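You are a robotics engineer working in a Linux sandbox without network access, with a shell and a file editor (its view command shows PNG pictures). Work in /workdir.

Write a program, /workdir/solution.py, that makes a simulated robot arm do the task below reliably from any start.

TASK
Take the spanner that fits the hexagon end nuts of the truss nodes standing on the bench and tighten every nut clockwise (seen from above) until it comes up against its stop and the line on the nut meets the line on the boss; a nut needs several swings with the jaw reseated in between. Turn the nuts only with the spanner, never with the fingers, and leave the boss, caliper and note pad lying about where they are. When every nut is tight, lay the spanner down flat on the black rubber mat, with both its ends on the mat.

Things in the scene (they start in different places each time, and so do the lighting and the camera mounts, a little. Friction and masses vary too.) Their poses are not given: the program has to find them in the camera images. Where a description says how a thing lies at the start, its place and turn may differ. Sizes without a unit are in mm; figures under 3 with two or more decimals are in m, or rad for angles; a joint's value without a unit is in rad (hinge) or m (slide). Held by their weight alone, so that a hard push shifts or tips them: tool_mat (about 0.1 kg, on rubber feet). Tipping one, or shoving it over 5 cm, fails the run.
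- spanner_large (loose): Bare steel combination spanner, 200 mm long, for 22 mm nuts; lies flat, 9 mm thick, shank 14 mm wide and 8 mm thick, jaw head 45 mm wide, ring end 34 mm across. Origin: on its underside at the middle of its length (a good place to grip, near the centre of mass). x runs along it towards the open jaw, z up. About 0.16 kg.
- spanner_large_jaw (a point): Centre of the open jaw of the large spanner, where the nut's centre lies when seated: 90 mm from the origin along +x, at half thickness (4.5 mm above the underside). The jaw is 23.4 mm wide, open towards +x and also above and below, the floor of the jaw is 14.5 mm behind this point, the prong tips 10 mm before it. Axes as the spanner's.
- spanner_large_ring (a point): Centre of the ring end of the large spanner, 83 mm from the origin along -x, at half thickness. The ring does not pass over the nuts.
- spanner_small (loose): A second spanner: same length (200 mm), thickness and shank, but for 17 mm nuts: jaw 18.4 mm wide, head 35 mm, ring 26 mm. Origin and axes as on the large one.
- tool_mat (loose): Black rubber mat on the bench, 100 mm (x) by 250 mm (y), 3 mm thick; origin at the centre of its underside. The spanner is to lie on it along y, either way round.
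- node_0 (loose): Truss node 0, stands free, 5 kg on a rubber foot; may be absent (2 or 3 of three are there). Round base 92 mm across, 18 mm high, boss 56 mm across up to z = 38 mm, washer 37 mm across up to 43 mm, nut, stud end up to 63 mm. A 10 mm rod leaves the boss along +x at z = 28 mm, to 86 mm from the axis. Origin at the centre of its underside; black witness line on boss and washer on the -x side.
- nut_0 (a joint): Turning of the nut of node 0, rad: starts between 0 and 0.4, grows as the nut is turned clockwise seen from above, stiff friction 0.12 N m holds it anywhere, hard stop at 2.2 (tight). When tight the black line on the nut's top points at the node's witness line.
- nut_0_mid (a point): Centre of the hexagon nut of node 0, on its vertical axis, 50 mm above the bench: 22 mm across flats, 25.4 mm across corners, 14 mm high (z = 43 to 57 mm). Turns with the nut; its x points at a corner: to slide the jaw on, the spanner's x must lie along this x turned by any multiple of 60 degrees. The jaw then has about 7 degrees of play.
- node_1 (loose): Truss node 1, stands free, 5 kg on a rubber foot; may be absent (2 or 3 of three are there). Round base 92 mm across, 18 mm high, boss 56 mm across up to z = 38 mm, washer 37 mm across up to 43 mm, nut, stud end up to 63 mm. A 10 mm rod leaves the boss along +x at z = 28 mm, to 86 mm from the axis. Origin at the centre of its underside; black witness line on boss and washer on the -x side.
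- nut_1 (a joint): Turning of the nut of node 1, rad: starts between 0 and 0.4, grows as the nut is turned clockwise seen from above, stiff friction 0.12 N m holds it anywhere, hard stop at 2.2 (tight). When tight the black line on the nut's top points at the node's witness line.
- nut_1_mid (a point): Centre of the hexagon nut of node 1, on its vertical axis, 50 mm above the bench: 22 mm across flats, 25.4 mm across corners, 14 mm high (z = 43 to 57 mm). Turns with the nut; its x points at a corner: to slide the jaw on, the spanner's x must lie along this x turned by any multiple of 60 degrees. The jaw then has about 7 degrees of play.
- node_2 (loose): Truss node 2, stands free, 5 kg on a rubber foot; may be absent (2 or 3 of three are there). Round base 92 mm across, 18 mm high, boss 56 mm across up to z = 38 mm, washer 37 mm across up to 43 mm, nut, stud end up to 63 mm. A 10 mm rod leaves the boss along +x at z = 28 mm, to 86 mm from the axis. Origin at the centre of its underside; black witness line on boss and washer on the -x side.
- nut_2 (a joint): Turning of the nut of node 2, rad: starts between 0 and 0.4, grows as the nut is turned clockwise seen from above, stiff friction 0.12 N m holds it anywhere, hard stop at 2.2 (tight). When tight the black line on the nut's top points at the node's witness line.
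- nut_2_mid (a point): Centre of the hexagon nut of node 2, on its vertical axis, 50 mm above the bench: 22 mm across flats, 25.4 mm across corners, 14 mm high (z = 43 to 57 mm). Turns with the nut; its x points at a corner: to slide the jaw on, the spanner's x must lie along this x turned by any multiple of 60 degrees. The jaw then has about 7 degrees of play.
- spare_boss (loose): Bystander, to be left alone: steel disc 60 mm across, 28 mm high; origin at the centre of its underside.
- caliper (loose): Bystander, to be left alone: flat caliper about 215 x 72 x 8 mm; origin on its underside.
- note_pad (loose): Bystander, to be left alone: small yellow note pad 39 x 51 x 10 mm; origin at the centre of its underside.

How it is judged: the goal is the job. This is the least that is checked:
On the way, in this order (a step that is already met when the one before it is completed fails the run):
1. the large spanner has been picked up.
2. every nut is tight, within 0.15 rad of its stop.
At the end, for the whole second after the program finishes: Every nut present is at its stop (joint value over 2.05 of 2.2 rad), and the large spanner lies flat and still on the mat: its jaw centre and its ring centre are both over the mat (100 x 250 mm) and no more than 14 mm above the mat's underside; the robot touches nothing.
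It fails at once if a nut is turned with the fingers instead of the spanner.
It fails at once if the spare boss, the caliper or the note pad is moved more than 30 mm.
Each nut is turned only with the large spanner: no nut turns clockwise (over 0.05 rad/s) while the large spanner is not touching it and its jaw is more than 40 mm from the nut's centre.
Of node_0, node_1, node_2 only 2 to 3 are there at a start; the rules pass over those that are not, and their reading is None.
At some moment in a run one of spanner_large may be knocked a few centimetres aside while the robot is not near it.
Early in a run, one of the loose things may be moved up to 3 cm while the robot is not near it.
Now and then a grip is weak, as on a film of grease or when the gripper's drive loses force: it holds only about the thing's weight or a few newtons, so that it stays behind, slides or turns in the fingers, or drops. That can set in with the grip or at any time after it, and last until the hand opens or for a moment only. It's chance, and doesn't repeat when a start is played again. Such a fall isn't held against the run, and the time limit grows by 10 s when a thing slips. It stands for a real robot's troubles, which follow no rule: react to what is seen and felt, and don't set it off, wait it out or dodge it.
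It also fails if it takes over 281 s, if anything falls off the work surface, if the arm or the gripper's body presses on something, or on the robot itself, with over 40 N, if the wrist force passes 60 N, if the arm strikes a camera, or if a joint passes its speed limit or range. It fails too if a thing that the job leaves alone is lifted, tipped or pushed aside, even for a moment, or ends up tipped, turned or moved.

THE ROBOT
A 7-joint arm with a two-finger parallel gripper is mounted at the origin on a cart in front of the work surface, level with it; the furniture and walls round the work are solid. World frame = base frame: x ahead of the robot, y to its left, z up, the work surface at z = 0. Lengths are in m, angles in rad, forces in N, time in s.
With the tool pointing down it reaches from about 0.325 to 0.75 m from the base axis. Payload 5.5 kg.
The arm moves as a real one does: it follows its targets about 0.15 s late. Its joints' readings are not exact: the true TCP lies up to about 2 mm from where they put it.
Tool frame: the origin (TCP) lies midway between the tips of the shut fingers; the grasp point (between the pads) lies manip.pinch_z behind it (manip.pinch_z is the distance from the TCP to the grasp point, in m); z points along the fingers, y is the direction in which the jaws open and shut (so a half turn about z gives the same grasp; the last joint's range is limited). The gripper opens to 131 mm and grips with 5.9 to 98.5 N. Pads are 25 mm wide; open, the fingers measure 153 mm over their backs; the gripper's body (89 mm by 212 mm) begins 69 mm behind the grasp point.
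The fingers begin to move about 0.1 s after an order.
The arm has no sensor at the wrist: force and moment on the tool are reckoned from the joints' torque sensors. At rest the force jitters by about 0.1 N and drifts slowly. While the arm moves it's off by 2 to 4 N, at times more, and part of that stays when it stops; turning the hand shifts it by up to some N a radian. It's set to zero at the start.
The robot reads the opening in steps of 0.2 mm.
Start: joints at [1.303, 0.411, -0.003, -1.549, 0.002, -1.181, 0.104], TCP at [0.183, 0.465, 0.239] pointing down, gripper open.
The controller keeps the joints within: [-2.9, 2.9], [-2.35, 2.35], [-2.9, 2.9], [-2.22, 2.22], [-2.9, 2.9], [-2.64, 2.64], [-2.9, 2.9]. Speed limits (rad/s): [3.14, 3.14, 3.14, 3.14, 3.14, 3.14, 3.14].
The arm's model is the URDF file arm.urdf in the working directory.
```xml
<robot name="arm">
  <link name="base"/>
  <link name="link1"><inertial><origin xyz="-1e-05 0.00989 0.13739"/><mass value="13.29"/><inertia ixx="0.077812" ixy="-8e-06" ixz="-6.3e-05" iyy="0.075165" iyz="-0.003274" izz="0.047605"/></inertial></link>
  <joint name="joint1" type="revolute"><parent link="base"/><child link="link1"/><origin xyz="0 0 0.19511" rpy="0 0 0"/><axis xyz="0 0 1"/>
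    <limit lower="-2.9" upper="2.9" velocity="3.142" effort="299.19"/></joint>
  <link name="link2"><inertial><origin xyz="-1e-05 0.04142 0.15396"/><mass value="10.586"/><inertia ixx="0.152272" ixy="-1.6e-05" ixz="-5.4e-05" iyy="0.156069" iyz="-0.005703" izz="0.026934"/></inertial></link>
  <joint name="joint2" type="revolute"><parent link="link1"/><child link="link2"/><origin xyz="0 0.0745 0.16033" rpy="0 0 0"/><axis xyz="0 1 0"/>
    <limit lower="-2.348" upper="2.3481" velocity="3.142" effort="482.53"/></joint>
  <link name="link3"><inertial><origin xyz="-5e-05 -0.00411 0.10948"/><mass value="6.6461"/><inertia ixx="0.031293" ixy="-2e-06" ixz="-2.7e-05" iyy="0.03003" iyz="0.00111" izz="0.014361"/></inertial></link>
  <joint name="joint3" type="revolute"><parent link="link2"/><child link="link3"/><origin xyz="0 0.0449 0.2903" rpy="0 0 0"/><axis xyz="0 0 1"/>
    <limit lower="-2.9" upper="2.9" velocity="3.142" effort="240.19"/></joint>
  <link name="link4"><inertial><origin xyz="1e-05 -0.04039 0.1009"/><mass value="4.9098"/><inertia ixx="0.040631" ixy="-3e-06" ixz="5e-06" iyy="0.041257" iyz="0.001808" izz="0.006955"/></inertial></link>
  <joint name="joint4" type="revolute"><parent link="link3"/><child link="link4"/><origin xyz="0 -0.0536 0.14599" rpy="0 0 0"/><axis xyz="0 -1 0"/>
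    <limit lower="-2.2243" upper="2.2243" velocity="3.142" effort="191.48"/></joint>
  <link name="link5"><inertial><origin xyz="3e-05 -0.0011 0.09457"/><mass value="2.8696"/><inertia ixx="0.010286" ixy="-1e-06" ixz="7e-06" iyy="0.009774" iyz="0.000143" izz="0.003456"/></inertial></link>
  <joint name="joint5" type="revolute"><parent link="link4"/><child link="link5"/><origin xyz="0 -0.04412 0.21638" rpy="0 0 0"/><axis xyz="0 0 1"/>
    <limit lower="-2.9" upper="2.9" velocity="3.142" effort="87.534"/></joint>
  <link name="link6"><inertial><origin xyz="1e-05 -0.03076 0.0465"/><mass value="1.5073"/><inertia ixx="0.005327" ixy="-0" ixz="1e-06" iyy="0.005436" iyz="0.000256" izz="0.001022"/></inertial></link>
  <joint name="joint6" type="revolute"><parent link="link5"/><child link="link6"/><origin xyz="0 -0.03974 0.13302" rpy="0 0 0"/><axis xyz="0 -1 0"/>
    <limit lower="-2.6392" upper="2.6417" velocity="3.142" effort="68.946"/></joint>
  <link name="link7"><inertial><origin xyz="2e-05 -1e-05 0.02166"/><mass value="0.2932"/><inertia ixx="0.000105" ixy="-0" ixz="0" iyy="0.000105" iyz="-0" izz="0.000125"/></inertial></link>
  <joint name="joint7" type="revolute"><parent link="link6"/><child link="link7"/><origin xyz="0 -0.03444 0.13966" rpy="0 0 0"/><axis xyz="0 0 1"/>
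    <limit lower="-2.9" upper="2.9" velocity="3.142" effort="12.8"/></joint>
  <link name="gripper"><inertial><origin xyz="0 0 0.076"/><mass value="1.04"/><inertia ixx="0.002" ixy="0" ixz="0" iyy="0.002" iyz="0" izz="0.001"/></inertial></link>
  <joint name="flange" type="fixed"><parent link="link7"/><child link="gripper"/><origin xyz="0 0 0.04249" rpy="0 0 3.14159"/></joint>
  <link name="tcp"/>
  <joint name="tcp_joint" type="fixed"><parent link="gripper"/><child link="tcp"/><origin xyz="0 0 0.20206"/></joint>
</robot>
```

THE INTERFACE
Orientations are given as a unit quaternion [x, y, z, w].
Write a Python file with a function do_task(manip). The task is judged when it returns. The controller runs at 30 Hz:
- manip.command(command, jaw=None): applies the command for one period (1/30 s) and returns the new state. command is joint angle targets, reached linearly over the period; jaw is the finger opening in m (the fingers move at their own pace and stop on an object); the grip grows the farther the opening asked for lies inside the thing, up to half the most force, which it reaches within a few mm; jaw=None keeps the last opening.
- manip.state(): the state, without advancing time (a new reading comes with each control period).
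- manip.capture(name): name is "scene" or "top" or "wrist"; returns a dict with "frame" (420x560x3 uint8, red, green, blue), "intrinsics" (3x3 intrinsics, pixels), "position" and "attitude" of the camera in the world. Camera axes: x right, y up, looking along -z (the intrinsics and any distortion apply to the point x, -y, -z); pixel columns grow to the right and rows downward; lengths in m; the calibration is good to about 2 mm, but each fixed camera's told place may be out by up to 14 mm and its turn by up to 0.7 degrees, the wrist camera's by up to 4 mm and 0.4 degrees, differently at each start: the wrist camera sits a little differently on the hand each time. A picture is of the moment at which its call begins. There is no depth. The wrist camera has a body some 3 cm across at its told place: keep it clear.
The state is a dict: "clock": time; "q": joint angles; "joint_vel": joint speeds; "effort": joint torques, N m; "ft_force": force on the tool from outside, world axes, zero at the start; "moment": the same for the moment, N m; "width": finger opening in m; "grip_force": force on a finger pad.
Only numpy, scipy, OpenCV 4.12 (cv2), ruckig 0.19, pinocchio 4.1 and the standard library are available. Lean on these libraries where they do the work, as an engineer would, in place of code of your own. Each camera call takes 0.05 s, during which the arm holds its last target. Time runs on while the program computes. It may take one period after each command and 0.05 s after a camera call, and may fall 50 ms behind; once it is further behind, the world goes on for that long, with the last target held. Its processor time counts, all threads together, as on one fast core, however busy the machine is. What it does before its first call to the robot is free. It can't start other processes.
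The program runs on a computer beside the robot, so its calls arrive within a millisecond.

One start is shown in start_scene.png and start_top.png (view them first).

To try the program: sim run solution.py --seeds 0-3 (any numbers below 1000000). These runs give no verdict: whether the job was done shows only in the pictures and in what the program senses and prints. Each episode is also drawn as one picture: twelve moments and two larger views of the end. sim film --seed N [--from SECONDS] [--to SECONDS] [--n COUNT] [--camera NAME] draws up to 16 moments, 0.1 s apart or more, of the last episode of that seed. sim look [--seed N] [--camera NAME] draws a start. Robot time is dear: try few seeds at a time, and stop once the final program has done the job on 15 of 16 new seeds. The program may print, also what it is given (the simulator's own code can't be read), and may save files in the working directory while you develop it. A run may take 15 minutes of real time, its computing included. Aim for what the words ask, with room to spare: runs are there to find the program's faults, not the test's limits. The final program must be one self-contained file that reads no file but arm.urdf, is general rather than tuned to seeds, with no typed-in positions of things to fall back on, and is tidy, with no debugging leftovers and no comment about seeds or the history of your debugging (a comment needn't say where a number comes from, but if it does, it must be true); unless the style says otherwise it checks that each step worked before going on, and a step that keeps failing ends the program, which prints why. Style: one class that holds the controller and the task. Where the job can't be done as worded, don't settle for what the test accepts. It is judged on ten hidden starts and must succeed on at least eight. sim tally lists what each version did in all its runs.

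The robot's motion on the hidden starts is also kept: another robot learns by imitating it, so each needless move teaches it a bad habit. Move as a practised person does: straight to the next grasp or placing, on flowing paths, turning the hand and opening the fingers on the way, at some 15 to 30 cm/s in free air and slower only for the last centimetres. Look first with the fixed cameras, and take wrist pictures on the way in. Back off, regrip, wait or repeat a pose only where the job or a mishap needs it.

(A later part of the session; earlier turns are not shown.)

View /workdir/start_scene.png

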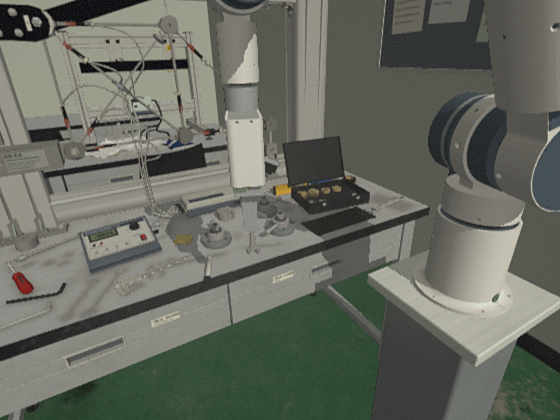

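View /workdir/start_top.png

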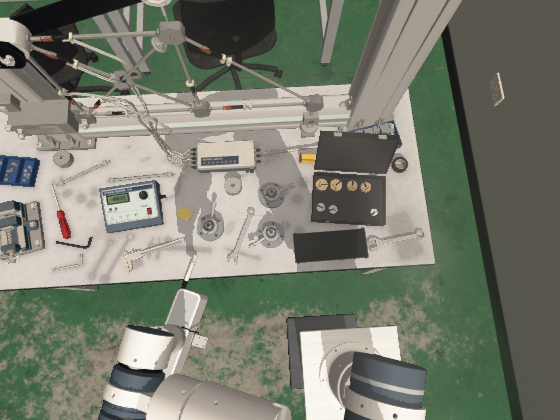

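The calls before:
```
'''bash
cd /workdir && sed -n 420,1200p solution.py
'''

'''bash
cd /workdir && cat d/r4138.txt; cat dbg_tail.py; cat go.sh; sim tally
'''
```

```text
        Strokes that overlap in time add up to one flowing path.
        """
        first, last = (np.r_[in_world(pivot, p), p[YAW:]] for p in (self.goal, goal))

        def path(s):
            now = first + s * (last - first)
            return pose_with(pivot, now[:3], *now[YAW:]) - goal

        steps = np.diff([path(s)[:3] for s in np.linspace(0, 1, 6)], axis=0)
        length = 5 * np.linalg.norm(steps, axis=1).max() + 1e-4
        angle = np.linalg.norm((last - first)[YAW:] * (1, 2)) + 1e-3
        limits, profile = InputParameter(1), Trajectory(1)
        limits.target_position = [1.0]
        limits.max_velocity = [min(speed[0] / length, speed[1] / angle)]
        limits.max_acceleration = [min(0.7 / length, 4.0 / angle)]
        limits.max_jerk = [min(3.0 / length, 20.0 / angle)]
        self.planner.calculate(limits, profile)
        self.strokes.append((path, profile, self.time))
        self.goal = goal

    def time_left(self):
        return max((start + profile.duration - self.time for _, profile, start in self.strokes),
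                   default=0.0)

    def tick(self):
        """One control period: follow the strokes, and watch for bumps and for a lost grip."""
        self.time += DT
        self.strokes = [s for s in self.strokes if s[2] + s[1].duration > self.time]
        self.pose = self.goal + sum(path(profile.at_time(self.time - start)[0][0])
                                    for path, profile, start in self.strokes)
        self.q = self.solve_joints(self.pose)
        self.state = self.manip.command(self.q, self.opening)
        force = np.array(self.state["ft_force"])
        self.forces.append(force)
        if self.strokes and np.linalg.norm(force) > max(BUMP_FORCE, np.linalg.norm(self.forces[0]) + 8):
            self.halt()
            give_way = np.r_[0.012 * force / np.linalg.norm(force), 0, 0]
            self.goal = self.pose = self.pose + give_way
            raise RuntimeError("the hand bumped into something")
        if self.held is not None and self.state["width"] < (SHANK + SHUT) / 2:
            self.held, self.dropped = None, True
            self.spanner = np.r_[self.measured_pose()[[0, 1, YAW]], SPANNER_TOP, 0]
            raise RuntimeError("the spanner slipped out of the fingers")
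        weak = self.held is not None and not self.loose and self.state["grip_force"] < FIRM_GRIP / 2
        self.weak_for = self.weak_for + DT if weak else 0.0
        if self.weak_for > 0.15:
            self.loose = True
            raise RuntimeError("the grip has gone weak")

    def follow(self, until=lambda: False, lead=0.0):
        """Go on until the strokes have only the lead time left; True if until() ends it sooner."""
        while self.time_left() > lead:
            if until():
                return True
            self.tick()
        return False

    def dwell(self, seconds):
        for _ in range(round(seconds / DT)):
            self.tick()

    def halt(self):
        """Drop all strokes and stay where the arm is."""
        self.strokes = []
        self.goal = self.pose = self.measured_pose()

    def goal_at(self, z):
        return np.r_[self.goal[:2], z, self.goal[YAW:]]

    def travel(self, goal):
        """Start towards a pose in free air, first rising over the nodes."""
        dip = JAW_X * np.sin(self.goal[TILT])
        if self.goal[Z] - dip < STUD_TOP + 0.02:
            self.stroke(self.goal_at(max(goal[Z], TRAVEL_Z + dip)), FAST)
        self.follow(until=lambda: self.pose[Z] - dip > STUD_TOP - 5 * MM)
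        self.stroke(untwisted(goal), FAST)

    def near_yaw(self, yaw, period=2 * np.pi):
        return self.goal[YAW] + wrap(yaw - self.goal[YAW], period)

    # ------------------------------------------------------------------------------------ seeing

    def view(self, name):
        """Take a picture. A wrist view holds a second one, in_hand, in the frame of the hand."""
        hand = self.hand_frame(self.manip.state()["q"])
        shot = self.manip.capture(name)
        pose = np.eye(4)
        pose[:3, :3] = Rotation.from_quat(shot["attitude"]).as_matrix() * (1, -1, -1)
        pose[:3, 3] = shot["position"]
        if name == "wrist":
            pose = pose @ self.mount
        light = np.float32(cv2.cvtColor(shot["frame"], cv2.COLOR_RGB2GRAY)) + 10
        grey = np.log(light)
        view = SimpleNamespace(colour=shot["frame"], light=light, grey=grey, clear=np.ones_like(grey),
                               intrinsics=shot["intrinsics"], pose=pose, hand=hand,
                               camera=shot["intrinsics"] @ np.linalg.inv(pose)[:3])
        if name == "wrist":
            self.mask_hand(view)
            view.in_hand = SimpleNamespace(light=light, clear=view.clear.copy(),
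                                           camera=view.camera @ hand)
            if self.held is not None:
                self.mask_spanner(view)
        else:
            red, green, blue = np.float32(view.colour).transpose(2, 0, 1)
            floor = cv2.medianBlur(np.uint8(green > 1.15 * np.maximum(red, blue) + 5), 5)
            view.clear[cv2.dilate(floor, np.ones((9, 9))) > 0] = 0
            bench = np.percentile(plan_view(view, grey, survey_grid(0.01), 0), 75)
            view.dark = np.uint8((grey < bench - 0.85) & (view.clear > 0))
        return view

    def mask_hand(self, view):
        camera, half = view.camera @ view.hand, self.state["width"] / 2
        for side in (1, -1):
            finger = np.array([(x, side * (half + y), z) for x in (-0.014, 0.014)
                               for y, z in ((0, 0), (0.012, 0), (0, 0.07), (0.028, 0.07))])
            cv2.fillConvexPoly(view.clear, cv2.convexHull(np.int32(project(camera, finger))), 0)
        view.clear[int(project(camera, np.array([(0.014, 0, 0.062)]))[0, 1]):] = 0

    def mask_spanner(self, view):
        x, y, yaw, z, _ = self.held
        side = np.vstack([(-0.05, SHANK / 2), LARGE_SIDE])
        shape = (x, y) + turn(np.vstack([side, side[::-1] * (1, -1)]), yaw)
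        pixels = np.int32(project(view.in_hand.camera, raised(shape, z)))
        cv2.fillPoly(view.clear, [pixels], 0)
        cv2.polylines(view.clear, [pixels], True, 0, 6)

    def calibrate_wrist(self):
        """Find how the wrist camera really sits from the outline of the open fingers' blue pads."""
        view = self.view("wrist")
        colour = np.float32(view.colour)
        blue = np.clip((colour[..., 2] - colour[..., :2].max(2)) / (colour[..., 2] + 10), 0.1, 0.35)
        a, inner, (tip, root) = PAD_HALF_WIDTH, self.state["width"] / 2, PAD_HEIGHTS
        outer = inner + PAD_THICKNESS
        pad = np.array([(-a, inner, tip + 0.025), (-a, inner, tip), (a, inner, tip),
                        (a, outer, tip), (a, outer, root), (0, outer, root)])
        points, tangents = join(polyline(pad, 1.5 * MM), polyline(pad[::-1] * (1, -1, 1), 1.5 * MM))
        both = np.vstack([points, points + MM * tangents])
        in_camera = (both @ view.hand[:3, :3].T + view.hand[:3, 3]
                     - view.pose[:3, 3]) @ view.pose[:3, :3]
        pads = SimpleNamespace(light=blue, clear=np.ones_like(blue),
                               camera=view.intrinsics @ np.eye(3, 4))
        error, share = fit_edges([pads], lambda p: (in_camera - p[:3]) @ pin.exp3(p[3:]), np.zeros(6),
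                                 [2.5 * MM] * 3 + [0.2 * DEG] * 3, (14, 8, 4, 2), 0, 1, 0.2)
        if share < 0.6:
            raise RuntimeError("the finger pads are not to be seen in the wrist camera")
        self.mount = pin.SE3(pin.exp3(error[3:]), error[:3]).homogeneous
        self.hand_camera = view.intrinsics @ (np.linalg.inv(view.pose @ self.mount) @ view.hand)[:3]

    def survey(self):
        """Find nodes, mat, furniture and the large spanner with the top camera."""
        view = self.view("top")

        def on_bare_bench(place):
            around = project(view.camera, raised(place + arc(0.055, 24)[0], 0))
            return sample(view.dark, around[None]).mean() < 0.6

        found = [(score, place) for score, place in search_nodes(view, survey_grid(2.5 * MM), 6)
                 if np.linalg.norm(place) < REACH + 0.03 and on_bare_bench(place)]
        for score, place in found[:3]:
            if score > 0.7 * found[0][0]:
                # top: place as told by the top camera; place: as measured from the wrist;
                # line, witness: directions of the two black lines, at first guessed from the rod;
                # read, sure: whether the one and the other have been seen since.
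                witness = search_rod(view, place)[1] + np.pi
                self.nodes.append(SimpleNamespace(
                    name=len(self.nodes), top=place, place=None, line=witness + np.mean(NUT_TRAVEL),
                    witness=witness, read=False, sure=False, jammed=False, tight=False))
        if len(self.nodes) < 2:
            raise RuntimeError("fewer than two nodes are to be seen")
        grid = survey_grid(5 * MM)
        (score, place, yaw), = search(relief(view, grid, MAT_TOP, 0.3, 8 * MM), grid, MAT_PATTERN,
                                      np.arange(0, 180, 4) * DEG)
        if score < 0.45:
            raise RuntimeError("the mat is not to be seen")
        self.mat = np.r_[place, yaw]
        self.map_clutter(view)
        self.spanner = self.spot_spanner(view)

    def map_clutter(self, view):
        """Dark things on the bench, other than mat and nodes, are kept clear of the handle."""
        dark, grid = view.dark.copy(), survey_grid(2.5 * MM)
        mat = self.mat[:2] + turn(MAT_CORNERS * (1.08, 1.2), self.mat[2])
        cv2.fillConvexPoly(dark, np.int32(project(view.camera, raised(mat, MAT_TOP))), 0)
        dark = self.without_nodes(plan_view(view, dark, grid, WORK_Z), grid, 0.055)
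        dark = cv2.morphologyEx(dark, cv2.MORPH_OPEN, np.ones((3, 3), np.uint8))
        _, labels, stats, _ = cv2.connectedComponentsWithStats(dark)
        dark[stats[labels, cv2.CC_STAT_AREA] * grid.cell ** 2 < 0.03 ** 2] = 0
        self.clutter = cv2.distanceTransform(1 - dark, cv2.DIST_L2, 5) * grid.cell

    def without_nodes(self, image, grid, radius):
        for node in self.nodes:
            cv2.circle(image, np.int32((node.top - grid.origin) / grid.cell),
                       int(radius / grid.cell), 0, -1)
        return image

    def spot_spanner(self, view):
        """The large spanner in a top view: of all bars, the one most like it, not like the small."""
        grid = survey_grid(2 * MM)
        bare = plan_view(view, cv2.dilate(view.dark, np.ones((3, 3))), grid, SPANNER_TOP) == 0
        bare &= np.linalg.norm(grid.origin + grid.cell * np.dstack(np.indices(bare.shape)[::-1]),
                               axis=2) < REACH
        image = self.without_nodes(relief(view, grid, SPANNER_TOP, 0.06) * bare, grid, 0.045)
        fits = []
        for _, place, yaw in search(image, grid, BAR_PATTERN, np.arange(0, 180, 3) * DEG, 12):
            near = grid_about(place, 0.135, 1.5 * MM)
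            image = relief(view, near, SPANNER_TOP, 0.06)
            angles = yaw + np.add.outer((0, 180), (-2, -0.7, 0.7, 2)).ravel() * DEG
            large, small = (search(image, near, p, angles)[0] for p in (LARGE_PATTERN, SMALL_PATTERN))
            doubt = sum(np.linalg.norm(large[1] - tried) < 0.02 for tried in self.not_spanner)
            fits.append((large[0] - 0.5 * small[0] - 0.1 * doubt, *large[1], large[2]))
        return np.r_[max(fits)[1:], SPANNER_TOP, 0]

    def offset(self):
        """What to add to a place that the top camera gave."""
        return np.median(list(self.offsets.values()), axis=0) if self.offsets else np.zeros(2)

    def place(self, node):
        return node.top + self.offset() if node.place is None else node.place

    def locate_spanner(self, view, distance, sweep, z):
        """Seek the spanner within a distance and a sweep of yaw of its last pose, at a height.

        Returns its pose and how well it matches.
        """
        grid = grid_about(self.spanner[:2], distance + 0.1, 2 * MM)
        angles = self.spanner[2] + np.arange(-sweep, sweep + DEG, 3 * DEG)
        spread = (5 * MM, 5 * MM, 3 * DEG) + ((MM, 0) if z == SPANNER_TOP else (0.01, 0.15))
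        fits = []
        for score, place, yaw in search(grain(view, grid, z), grid, LARGE_GRAIN, angles, 4):
            self.tick()
            pose, share = fit_spanner([view], [*place, yaw, z, 0], spread,
                                      (4, 2, 1.5) if z == SPANNER_TOP else (8, 6, 4, 2, 1.5))
            on_bench = pose[3] - 0.1 * abs(np.sin(pose[4])) > -0.015
            fits.append((pose, on_bench * share * np.sqrt(max(score, 0) * share)))
            if fits[-1][1] > CERTAIN:
                break
        return max(fits, key=lambda fit: fit[1])

    def in_sight(self, node, camera):
        """Whether a wrist camera so placed shows a nut well inside the picture."""
        column, row = project(camera, raised([self.place(node)], NUT_TOP))[0]
        return 45 < row < 230 and 60 < column < 500

    def locate_node(self, view, node):
        """Seek a node round where it is thought to stand; True if its nut could be read too."""
        (score, place), = search_nodes(view, grid_about(self.place(node), 0.09, 2 * MM), 1)
        if score > 0.3:
            node.place = place
            score, direction = search_rod(view, place)
            if score > 0.4 and not node.sure:
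                node.witness = direction + np.pi
                node.line = node.line if node.read else node.witness + np.mean(NUT_TRAVEL)
        self.tick()
        return self.read_nut(view, node, place)

    def read_nut(self, view, node, near):
        """Measure a nut's place, the direction of its line and that of the witness line."""
        place, corner, share = fit_nut(view, near)
        if share < 0.65:
            return False
        lines = corner + LINE_OFFSET + np.arange(6) * FLAT
        votes = np.clip(line_depth(view, place, lines, (8, 9, 10), NUT_TOP), 0, 0.5)
        votes += 0.3 * (np.abs(wrap(lines - node.line)) < FLAT / 2)
        votes *= np.abs(wrap(lines - node.witness - NUT_TRAVEL[1] / 2)) < NUT_TRAVEL[1] / 2 + 0.15
        if votes.max() < 0.25:
            return False
        self.offsets.setdefault(node.name, place - node.top)
        node.place, node.line, node.read = place, lines[votes.argmax()], True
        angles = node.witness + np.arange(-8, 8.1, 0.5) * DEG
        depth = line_depth(view, place, angles, range(21, 28), BOSS_TOP)
        if depth.max() > 0.4:
            node.witness = np.average(angles, weights=np.maximum(depth - depth.max() / 2, 0))
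            node.sure = True
        return True

    def check_grip(self, view):
        """Make sure that the spanner still sits in the fingers as it was taken."""
        pose, share = fit_spanner([view.in_hand], self.held, (4 * MM, MM, DEG, 0, 2 * DEG))
        shift = np.abs(pose - self.held)
        if share < 0.35 or shift[0] > 2 * MM or shift[2] > 1.5 * DEG or shift[4] > 3 * DEG:
< truncated lines 281-377 >
...se, match = max((pose, match), self.locate_spanner(view, *limits), key=lambda fit: fit[1])
            as_expected = not self.dropped and match > LIKELY and np.all(
                np.abs(pose - self.spanner)[:3] < (0.03, 0.03, 4 * DEG))
            if match > CERTAIN or as_expected:
                break
            self.follow()
        if match < LIKELY:
            self.not_spanner.append(self.spanner[:2])
            self.spanner = None
            raise RuntimeError("the large spanner is not where it was expected")
        if not self.offsets and np.linalg.norm(pose[:2] - self.spanner[:2]) < 0.025:
            self.offsets["spanner"] = pose[:2] - self.spanner[:2]
        self.spanner = pose
        return view

    def grasp_pose(self, along, above=0.0):
        """The pose that takes the spanner at a distance from its middle, or hovers over that."""
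        x, y, yaw, top, slope = self.spanner
        place = (x, y) + along * unit(yaw)
        on_mat = np.abs(turn(place - self.mat[:2] - self.offset(), -self.mat[2])) < MAT_SIZE / 2
        height, tilt = SPANNER_TOP + on_mat.all() * MAT_TOP, 0.0
        propped = top + along * np.sin(slope) - 3 * MM     # a deep grasp, as this is less certain
        if self.dropped and propped > height + 1.5 * MM:
            height, tilt = propped, -slope
        return untwisted(pose_with((0, 0, SPANNER_TOP - GRASP_Z), np.r_[place, height + above], yaw, tilt))

    def choose_grasp(self, view):
        """Where to take the shank: as near its middle as there is room for the fingers."""
        fingers = np.array([(x, side * (OPEN / 2 + y)) for x in (-0.014, 0, 0.014)
                            for y in (0, 0.007, 0.014) for side in (1, -1)])
        discs = [(self.place(node), radius, height) for node in self.nodes
                 for radius, height, _ in ((NUT_CORNER, STUD_TOP, 0), *NODE_RINGS)]
        grid = grid_about(self.spanner[:2], 0.11, 2 * MM)
        discs += [(place, *SPARE_BOSS) for score, place, _ in
                  search(grain(view, grid, SPARE_BOSS[1]), grid, SPARE_GRAIN, [0], 2) if score > 0.42]

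        def cost(along):
            pose = self.grasp_pose(along)
            tips = pose[:2] + turn(fingers, pose[YAW])
            hits = 20 * sum(np.linalg.norm(pose[:2] - place) < 0.02 for place in self.blocked)
            hits += sum(np.sum(np.linalg.norm(tips - place, axis=1) < radius + 2 * MM)
                        for place, radius, height in discs if pose[Z] < height + 3 * MM)
            for node in self.nodes:
                x, y = turn(tips - self.place(node), np.pi - node.witness).T
                hits += np.sum((x > 0) & (x < ROD[0]) & (abs(y) < ROD[1]) & (pose[Z] < ROD[2]))
            return hits + abs(along) + 0.5 * (along < LEAST_ALONG)

        return min(np.arange(-50, 41, 5) * MM, key=cost)

    def reach_spanner(self):
        """Bring the open fingers round the shank; returns how far from its middle."""
        def look_again():
            views.append(self.view("wrist"))
            spread = (5 * MM, 5 * MM, 3 * DEG) + ((0.01, 0.15) if self.dropped else (MM, 0))
            self.spanner, share = fit_spanner(views if self.dropped else views[-1:], self.spanner, spread)
            if share < 0.3:
                self.blocked.clear()
                raise RuntimeError("the spanner moved as the hand came down")

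        views, overhead = [self.find_spanner()], self.goal[Z] > STUD_TOP
        if overhead:
            self.stroke(untwisted(np.r_[self.spanner[:2], LOOK_Z, self.spanner[2], 0]), FAST)
            for node in self.nodes:
                if not node.read and np.linalg.norm(self.place(node) - self.spanner[:2]) < 0.18:
                    self.locate_node(views[0], node)
        if self.dropped:
            self.follow(lead=0.1)
            look_again()
        along = self.choose_grasp(views[-1]) if overhead else 0.0
        self.blocked.append(self.grasp_pose(along)[:2])     # until the fingers are down
        wary = self.dropped or len(self.blocked) > 1
        if overhead:
            hover = self.grasp_pose(along, 0.035 if wary else 0.01)
            self.stroke(np.r_[hover[:2], self.goal[Z], hover[YAW:]], NEAR)
            self.follow(lead=0.5)
            self.stroke(hover, NEAR)
            self.follow(lead=0.2 if wary else 0.4)
            look_again()
        self.stroke(self.grasp_pose(along), FEEL if wary else FINE)
        self.follow()
        self.dwell(0.07)
        self.blocked.pop()
        return along

    def pick_up(self):
        self.opening = OPEN
        along = self.reach_spanner()
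        riding_up = self.resistance((0, 0, -1), BUMP_FORCE)
        for opening in np.linspace(SHANK + 2 * MM, SHUT, 7):
            self.opening = opening
            self.tick()
            if riding_up():
                raise RuntimeError("the fingers ride up on the shank")
        for _ in range(12):
            if self.state["grip_force"] > FIRM_GRIP:
                break
            self.tick()
        if abs(self.state["width"] - SHANK) > 2 * MM or self.state["grip_force"] < FIRM_GRIP:
            raise RuntimeError("the fingers have no firm hold of the shank")
        meant = np.array([-along, 0, 0, SPANNER_TOP - GRASP_Z, 0])
        held, share = fit_spanner([self.view("wrist").in_hand], meant, (3 * MM, MM, DEG, 2 * MM, 0))
        self.loose = share < 0.35 or along < LEAST_ALONG or self.goal[TILT] != 0
        held[3] = np.clip(held[3], meant[3] - 2 * MM, meant[3] + 2 * MM)
        self.held = meant if share < 0.35 else held
        self.rest = None if self.loose or self.dropped else self.goal
        self.dropped = False

    def approach(self, node):
        """Bring the jaw over the bench in front of a nut, reading it on the way; True if seen."""
        self.travel(self.nut_pose(node, self.plan_swing(node)[0], STANDOFF, TRAVEL_Z))
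        self.follow(lead=0.25)
        self.follow(until=lambda: self.in_sight(
            node, self.hand_camera @ np.linalg.inv(self.hand_frame(self.state["q"]))))
        for back, z in ((STANDOFF, TRAVEL_Z), (0.04, LOOK_Z + 0.03), (None, None)):
            view = self.view("wrist")
            self.check_grip(view)
            self.tick()
            if self.locate_node(view, node):
                return True
            if z is not None:
                self.stroke(self.nut_pose(node, self.goal[YAW], back, z), NEAR)
                self.follow()
        return False

    def inspect(self, node):
        """Take a close picture of nut and spanner."""
        view = self.view("wrist")
        seen = self.read_nut(view, node, node.place)
        self.tick()
        self.check_grip(view)
        if not seen:
            raise RuntimeError("the nut is not to be seen in front of the jaw")

    def seat(self, node, yaw):
        """Slide the jaw onto the nut; returns its direction there."""
        yaw += wrap(node.line - LINE_OFFSET - yaw, FLAT)
        lined_up = self.nut_pose(node, yaw, STANDOFF)
        miss = np.linalg.norm(in_world(self.jaw(), lined_up) - in_world(self.jaw(), self.goal))
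        self.stroke(lined_up, FINE, self.jaw())
        self.follow(lead=0.1 if miss > 3 * MM else 0.25)
        self.stroke(self.nut_pose(node, yaw), FINE)
        if self.follow(until=self.resistance(unit(yaw), JAM_FORCE), lead=0.1):
            self.halt()
            self.loose, node.jammed = node.jammed, not node.jammed     # regrip if it happens again
            raise RuntimeError("the jaw does not go onto the nut")
        return yaw

    def resistance(self, direction, limit):
        """A test for whether the force against a direction has grown past a limit."""
        free = np.mean(list(self.forces)[-3:], axis=0)
        return lambda: (free - self.forces[-1])[:len(direction)] @ direction > limit

    def swing(self, node, yaw, angle, to_stop):
        """Turn the nut clockwise by an angle, or slowly up against its stop."""
        if to_stop:
            angle = self.remaining(node)
        end = yaw - angle - LEAD
        self.stroke(self.nut_pose(node, end + to_stop * PRESS), SWING, self.jaw())
        self.follow(lead=0.3 if to_stop else 0.1)
        if to_stop:
            self.stroke(self.nut_pose(node, end - PRESS), FEEL, self.jaw())
            self.dwell(0.4)
            if self.follow(until=self.resistance(unit(end + np.pi / 2), STOP_FORCE)):
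                self.halt()
        node.line -= angle

    def unseat(self, node):
        """Take the load off the jaw and draw it off the nut."""
        yaw = self.goal[YAW] + self.held[2] + LEAD / 2
        self.stroke(self.nut_pose(node, yaw), NEAR, self.jaw())
        self.follow(lead=0.4)
        self.stroke(self.nut_pose(node, yaw, STANDOFF), NEAR)

    def circle_to(self, node, yaw, z, speed):
        """Move the drawn-back jaw round a nut."""
        goal = self.nut_pose(node, yaw, STANDOFF, z)
        self.stroke(goal, speed, attitude(goal).T @ (np.r_[node.place, z] - goal[:3]))

    def tighten(self, node):
        if not self.approach(node):
            if node.place is not None or len(self.nodes) < 3:
                raise RuntimeError("a nut is not to be seen")
            print("What looked like a third node from above is none.")
            self.nodes = [other for other in self.nodes if other is not node]
            return
        if self.remaining(node) < TIGHT / 2:
            node.tight = True
            return
        yaw, angle, last = self.plan_swing(node)
        self.circle_to(node, yaw, in_world(self.jaw(), self.goal)[Z], FAST)
        self.follow(lead=0.5)
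        self.stroke(self.nut_pose(node, yaw, STANDOFF), NEAR)
        for _ in range(6):
            self.follow(lead=0.15)
            self.inspect(node)
            yaw = self.seat(node, yaw)
            self.swing(node, yaw, angle, last)
            self.unseat(node)
            self.follow(lead=0.1 if last else 0.3)
            if last:
                self.inspect(node)
                if self.remaining(node) < TIGHT:
                    node.tight = True
                    return
            yaw, angle, last = self.plan_swing(node)
            self.circle_to(node, yaw, WORK_Z, NEAR)
        raise RuntimeError("the nut does not come tight")

    def set_down(self, pose):
        """Lower the spanner from above a pose until it lies there, and let go."""
        self.stroke(np.r_[pose[:2], self.goal[Z], pose[YAW:]], NEAR)
        self.follow(lead=0.6)
        self.stroke(self.goal_at(pose[Z] + (0.04 if self.loose else 0.012)), NEAR)
        landed = self.resistance((0, 0, -1), JAM_FORCE - 2)
        if not self.follow(until=landed, lead=0.3):
            self.stroke(pose, FEEL if self.loose else FINE)
        if self.follow(until=landed):
            self.halt()
        self.let_go()

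    def let_go(self):
        self.spanner = np.r_[in_world(np.r_[self.held[:2], 0], self.goal)[:2], self.goal[YAW],
                             SPANNER_TOP, 0]
        self.held, self.opening = None, OPEN
        self.dwell(0.25)

    def mat_pose(self):
        """The pose that lays the spanner along the middle of the mat, the nearer way round."""
        target = np.r_[self.mat[:2] + self.offset(), MAT_TOP + GRASP_Z + MM]
        return untwisted(pose_with(np.r_[self.held[:2], 0], target, self.near_yaw(self.mat[2], np.pi)))

    def lay_on_mat(self):
        over = self.mat_pose()
        self.travel(np.r_[over[:2], TRAVEL_Z + 0.02, over[YAW:]])
        self.follow(lead=0.35)
        view = self.view("wrist")
        grid = grid_about(over[:2], 0.19, 4 * MM)
        (_, place, yaw), = search(relief(view, grid, MAT_TOP, 0.3, 8 * MM), grid, MAT_PATTERN,
                                  self.mat[2] + np.arange(-21, 22, 3) * DEG)
        self.tick()
        mat, share = fit_outline([view], MAT, [*place, yaw, MAT_TOP, 0], (0.01, 0.01, 0.1, 0, 0),
                                 (8, 3), 1, 0, 0.2)
        if share < 0.3:
            raise RuntimeError("the mat is not where it was expected")
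        self.mat = np.r_[mat[:2] - self.offset(), mat[2]]
        self.set_down(self.mat_pose())
        self.stroke(self.goal_at(TRAVEL_Z), FAST)
        self.follow()
        pose, match = self.locate_spanner(self.view("wrist"), 0.04, 3 * DEG, SPANNER_TOP)
        ends = turn(pose[:2] + np.outer((-0.1, 0.1), unit(pose[2])) - mat[:2], -mat[2])
        if match < LIKELY or (np.abs(ends) > MAT_SIZE / 2 - 5 * MM).any():
            raise RuntimeError("the spanner does not lie on the mat")

    def regrip(self):
        """Put a spanner that sits badly down, on the mat or where it lay, to take it afresh."""
        spots = [self.mat_pose()] + ([] if self.rest is None else [self.rest])
        spot = min(spots, key=lambda pose: np.linalg.norm(pose[:2] - self.goal[:2]))
        if np.linalg.norm(spot[:2] - self.goal[:2]) > 5 * MM:
            self.travel(np.r_[spot[:2], LOOK_Z, spot[YAW:]])
        if self.goal[Z] > spot[Z] + 0.012:
            self.set_down(spot)
        else:
            self.stroke(spot, FINE)
            self.follow()
            self.let_go()

    def recover(self):
        """Stop, and get the jaw off the nut or the fingers off the spanner."""
        self.strokes, self.goal = [], self.pose
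        if self.held is None:
            self.opening = OPEN
        self.dwell(0.25)
        if self.held is None:
            return
        jaw = in_world(self.jaw(), self.goal)
        if jaw[Z] < STUD_TOP and any(np.linalg.norm(jaw[:2] - self.place(node)) < 0.02
                                     for node in self.nodes):
            self.stroke(self.goal - np.r_[STANDOFF * unit(self.goal[YAW]), 0, 0, 0], FINE)
            self.follow(lead=0.2)

    def run(self):
        try:
            self.calibrate_wrist()
            self.survey()
        except RuntimeError as trouble:
            print(f"Giving up: {trouble}.")
            return
        troubles, troubled = Counter(), False
        while max(troubles.values(), default=0) < ATTEMPTS:
            try:
                if troubled:
                    troubled = False
                    self.recover()
                if self.held is None:
                    self.pick_up()
                elif self.loose:
                    troubles["the spanner sits badly in the fingers"] += 1
                    self.regrip()
                elif not all(node.tight for node in self.nodes):
                    self.tighten(self.node_order()[0])
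                    troubles.clear()
                else:
                    self.lay_on_mat()
                    print(f"Done: {len(self.nodes)} nuts are tight and the spanner lies on the mat.")
                    return
            except RuntimeError as trouble:
                troubles[str(trouble)] += 1
                troubled = True
                print(f"At {self.state['clock']:.1f} s: {trouble}.")
        print(f"Giving up after {ATTEMPTS} times: {troubles.most_common(1)[0][0]}.")


def do_task(manip):
    SpannerTask(manip).run()
```

```text
  0.00 pic 0 wrist
  0.00 pic 1 top
  0.00     search_nodes [0.51, 0.47, 0.22, 0.21, 0.21, 0.2]
  0.00 pick_up
  3.12 pic 2 wrist
  3.20     fit_spanner (array([492.98, 226.66, 135.28,   9.41,   0.  ]), 0.86)
  3.20    locate_spanner 0.52
  3.20     search_nodes [0.48]
  3.23     fit_nut (array([485.78, 392.49]), 11.5, 0.98)
  3.23    read_nut (0, 'left', 114.4, 'witness', -96.9, True)
  3.23     search_nodes [0.49]
  3.27     fit_nut (array([592.64, 257.48]), -7.7, 0.69)
  3.27    read_nut (1, 'left', 112.2, 'witness', 6.1, True)
  4.40 pic 3 wrist
  4.40     fit_spanner (array([492.79, 226.58, 134.81,  10.18,   0.  ]), 0.73)
  5.28 pic 4 wrist
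  5.28     fit_spanner (array([-35.21,   0.24,  -0.07,   7.71,   0.  ]), 0.65)
  5.28 approach
  5.28    plan_swing (array([71.47, 60.  ]), False, 'room', 117)
  6.93 pic 5 wrist
  6.93     fit_spanner (array([-35.26,   0.16,  -0.06,   7.71,   0.15]), 0.63)
  7.02     search_nodes [0.6]
  7.05     fit_nut (array([486.13, 392.54]), 11.5, 0.98)
  7.05    read_nut (0, 'left', 114.4, 'witness', -96.9, True)
  7.05    plan_swing (array([71.46, 60.  ]), False, 'room', 117)
  7.72 pic 6 wrist
  7.72     fit_nut (array([486.06, 392.31]), 11.3, 0.98)
  7.72    read_nut (0, 'left', 114.0, 'witness', -96.6, True)
  7.80     fit_spanner (array([-35.23,  -0.05,   0.09,   7.71,   0.25]), 0.63)
  7.80 seat
 10.10    swing (False, 'lead', 16.0)
 10.10 unseat
 10.70    plan_swing (array([71.32, 53.99]), True, 'room', 117)
 11.97 pic 7 wrist
 11.97     fit_nut (array([486.07, 392.3 ]), 18.9, 0.98)
 11.97    read_nut (0, 'left', 62.8, 'witness', -97.8, True)
 12.05     fit_spanner (array([-35.04,  -0.18,   0.24,   7.71,   1.12]), 0.66)
 12.05 seat
 15.65    swing (True, 'lead', 22.1)
 15.65 unseat
 16.45 pic 8 wrist
 16.45     fit_nut (array([486.32, 392.5 ]), 18.7, 0.98)
 16.45    read_nut (0, 'left', 1.5, 'witness', -96.8, True)
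 16.53     fit_spanner (array([-35.04,  -0.1 ,   0.1 ,   7.71,   1.6 ]), 0.66)
 16.53 approach
 16.53    plan_swing (array([52.28, 60.  ]), False, 'room', 12)
 18.10 pic 9 wrist
 18.10     fit_spanner (array([-35.09,  -0.1 ,   0.13,   7.71,   1.52]), 0.66)
 18.18     search_nodes [0.58]
 18.22     fit_nut (array([591.93, 257.48]), -6.8, 0.98)
 18.22    read_nut (1, 'left', 113.0, 'witness', 6.3, True)
 18.22    plan_swing (array([53.23, 60.  ]), False, 'room', 9)
 18.88 pic 10 wrist
 18.88     fit_nut (array([591.53, 257.45]), -6.7, 0.98)
 18.88    read_nut (1, 'left', 113.1, 'witness', 6.2, True)
 18.97     fit_spanner (array([-35.09,   0.05,   0.05,   7.71,   1.48]), 0.66)
 18.97 seat
 21.27    swing (False, 'lead', 16.1)
 21.27 unseat
 21.87    plan_swing (array([53.29, 53.14]), True, 'room', 9)
 23.13 pic 11 wrist
 23.13     fit_nut (array([591.6 , 257.38]), 25.8, 0.98)
 23.13    read_nut (1, 'left', 85.4, 'witness', 6.5, True)
 23.22     fit_spanner (array([-34.96,   0.01,   0.08,   7.71,   2.25]), 0.66)
 23.22 seat
 27.65    swing (True, 'lead', 22.1)
 27.65 unseat
 28.45 pic 12 wrist
 28.45     fit_nut (array([592.24, 257.3 ]), 3.1, 1.0)
 28.45    read_nut (1, 'left', 2.7, 'witness', 6.5, True)
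 28.53     fit_spanner (array([-34.87,   0.17,  -0.09,   7.71,   2.91]), 0.65)
 28.53 lay_on_mat
 30.47 pic 13 wrist
 30.55 set_down
 33.15 pic 14 wrist
 33.23     fit_spanner (array([430.79,  31.31, -90.41,  17.26,   0.  ]), 0.9)
 33.23    locate_spanner 0.63


import pickle as _pk, time as _tm, os as _os
np.set_printoptions(precision=2,suppress=True,linewidth=200)
_L=dict(ticks=[],pics=[],ev=[]); _T=[None]
def _ev(*a):
    _L['ev'].append(f"{_T[0].state['clock']:6.2f} "+' '.join(str(x) for x in a))
def _wrapf(name,fmt):
    f=globals()[name]
    def g(*a,**k):
        r=f(*a,**k); _ev('   ',name,fmt(r)); return r
    globals()[name]=g
_wrapf('fit_spanner',lambda r:(r[0]/[MM,MM,DEG,MM,DEG],round(float(r[1]),2)))
_wrapf('fit_nut',lambda r:(r[0]/MM,round(float(wrap(r[1])/DEG),1),round(float(r[2]),2)))
class _M:
    def __init__(s,m): s.m=m
    def state(s): return s.m.state()
    def capture(s,n):
        st=s.m.state(); c=s.m.capture(n); _L['pics'].append((n,st,c,None if _T[0].held is None else _T[0].held.copy())); _ev('pic',len(_L['pics'])-1,n); return c
    def command(s,q,j):
        st=s.m.command(q,_inject(_T[0],j)); _L['ticks'].append((st,_T[0].pose.copy(),np.array(q))); return st
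def _inject(t,j): return j
def _wrapm(name,fmt):
    f=getattr(SpannerTask,name)
    def g(self,*a,**k):
        if fmt is None: _ev(name)
        r=f(self,*a,**k)
        if fmt: _ev('  ',name,fmt(self,a,r))
        return r
    setattr(SpannerTask,name,g)
for _n in ('pick_up','approach','seat','unseat','lay_on_mat','set_down','recover','regrip'): _wrapm(_n,None)
_wrapm('swing',lambda s,a,r:(a[3],'lead',round(float(wrap(a[0].line-LINE_OFFSET-s.goal[3],FLAT)/DEG),1)))
_wrapm('read_nut',lambda s,a,r:r and (a[1].name,'left',round(float(s.remaining(a[1])/DEG),1),'witness',round(float(wrap(a[1].witness)/DEG),1),a[1].sure))
_wrapm('plan_swing',lambda s,a,r:(np.array(r[:2])/DEG,r[2],'room',round(float(s.clearance(a[0],r[0]-np.linspace(0,r[1]+LEAD,40)).min()/MM))))
def do_task(manip):
    t=_T[0]=SpannerTask(_M(manip))
    try: t.run()
    finally:
        _L['mount']=t.mount
        k='%d'%(abs(_L['pics'][1][2]['position'][0])*1e7%1e4); print('LOG',k)
        _pk.dump(_L,open(f'd/r{k}.pkl','wb')); open(f'd/r{k}.txt','w').write('\n'.join(_L['ev'])+'\n')
_wrapf('search_nodes',lambda r:[round(x[0],2) for x in r])
_wrapm('locate_spanner',lambda s,a,r:round(float(r[1]),2))
cat solution.py dbg_tail.py $2 > dbg.py; sim run dbg.py --seeds $1
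versions 1-3: 17 runs
version 4, p2.py: 1 runs, on seeds 9; peak wrist force 3 N, highest fall 0 mm, largest shift of a thing to be left alone 0 mm
version 5, dbg.py: 1 runs, on seeds 6; peak wrist force 9 N, highest fall 0 mm, largest shift of a thing to be left alone 0 mm
version 6, dbg.py: 1 runs, on seeds 6; peak wrist force 9 N, highest fall 0 mm, largest shift of a thing to be left alone 0 mm
version 7, dbg.py: 1 runs, on seeds 6; peak wrist force 8 N, highest fall 0 mm, largest shift of a thing to be left alone 0 mm
version 8, dbg.py: 4 runs, on seeds 0-3; peak wrist force 11 N, highest fall 0 mm, largest shift of a thing to be left alone 0 mm
version 9, dbg.py: 4 runs, on seeds 0-3; peak wrist force 50 N, highest fall 50 mm, largest shift of a thing to be left alone 0 mm
version 10, dbg.py: 4 runs, on seeds 0-3; peak wrist force 18 N, highest fall 86 mm, largest shift of a thing to be left alone 1 mm
version 11, dbg.py: 6 runs, on seeds 100-105; peak wrist force 11 N, highest fall 0 mm, largest shift of a thing to be left alone 0 mm
version 12, dbg.py: 3 runs, on seeds 100-102; peak wrist force 10 N, highest fall 1 mm, largest shift of a thing to be left alone 0 mm
version 13, dbg.py: 4 runs, on seeds 106-109; peak wrist force 60 N, highest fall 1 mm, largest shift of a thing to be left alone 0 mm
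version 14, dbg.py: 1 runs, on seeds 107; peak wrist force 12 N, highest fall 0 mm, largest shift of a thing to be left alone 0 mm
version 15, dbg.py: 3 runs, on seeds 108-110; peak wrist force 10 N, highest fall 90 mm, largest shift of a thing to be left alone 0 mm
The program as it stands hasn't run.
```

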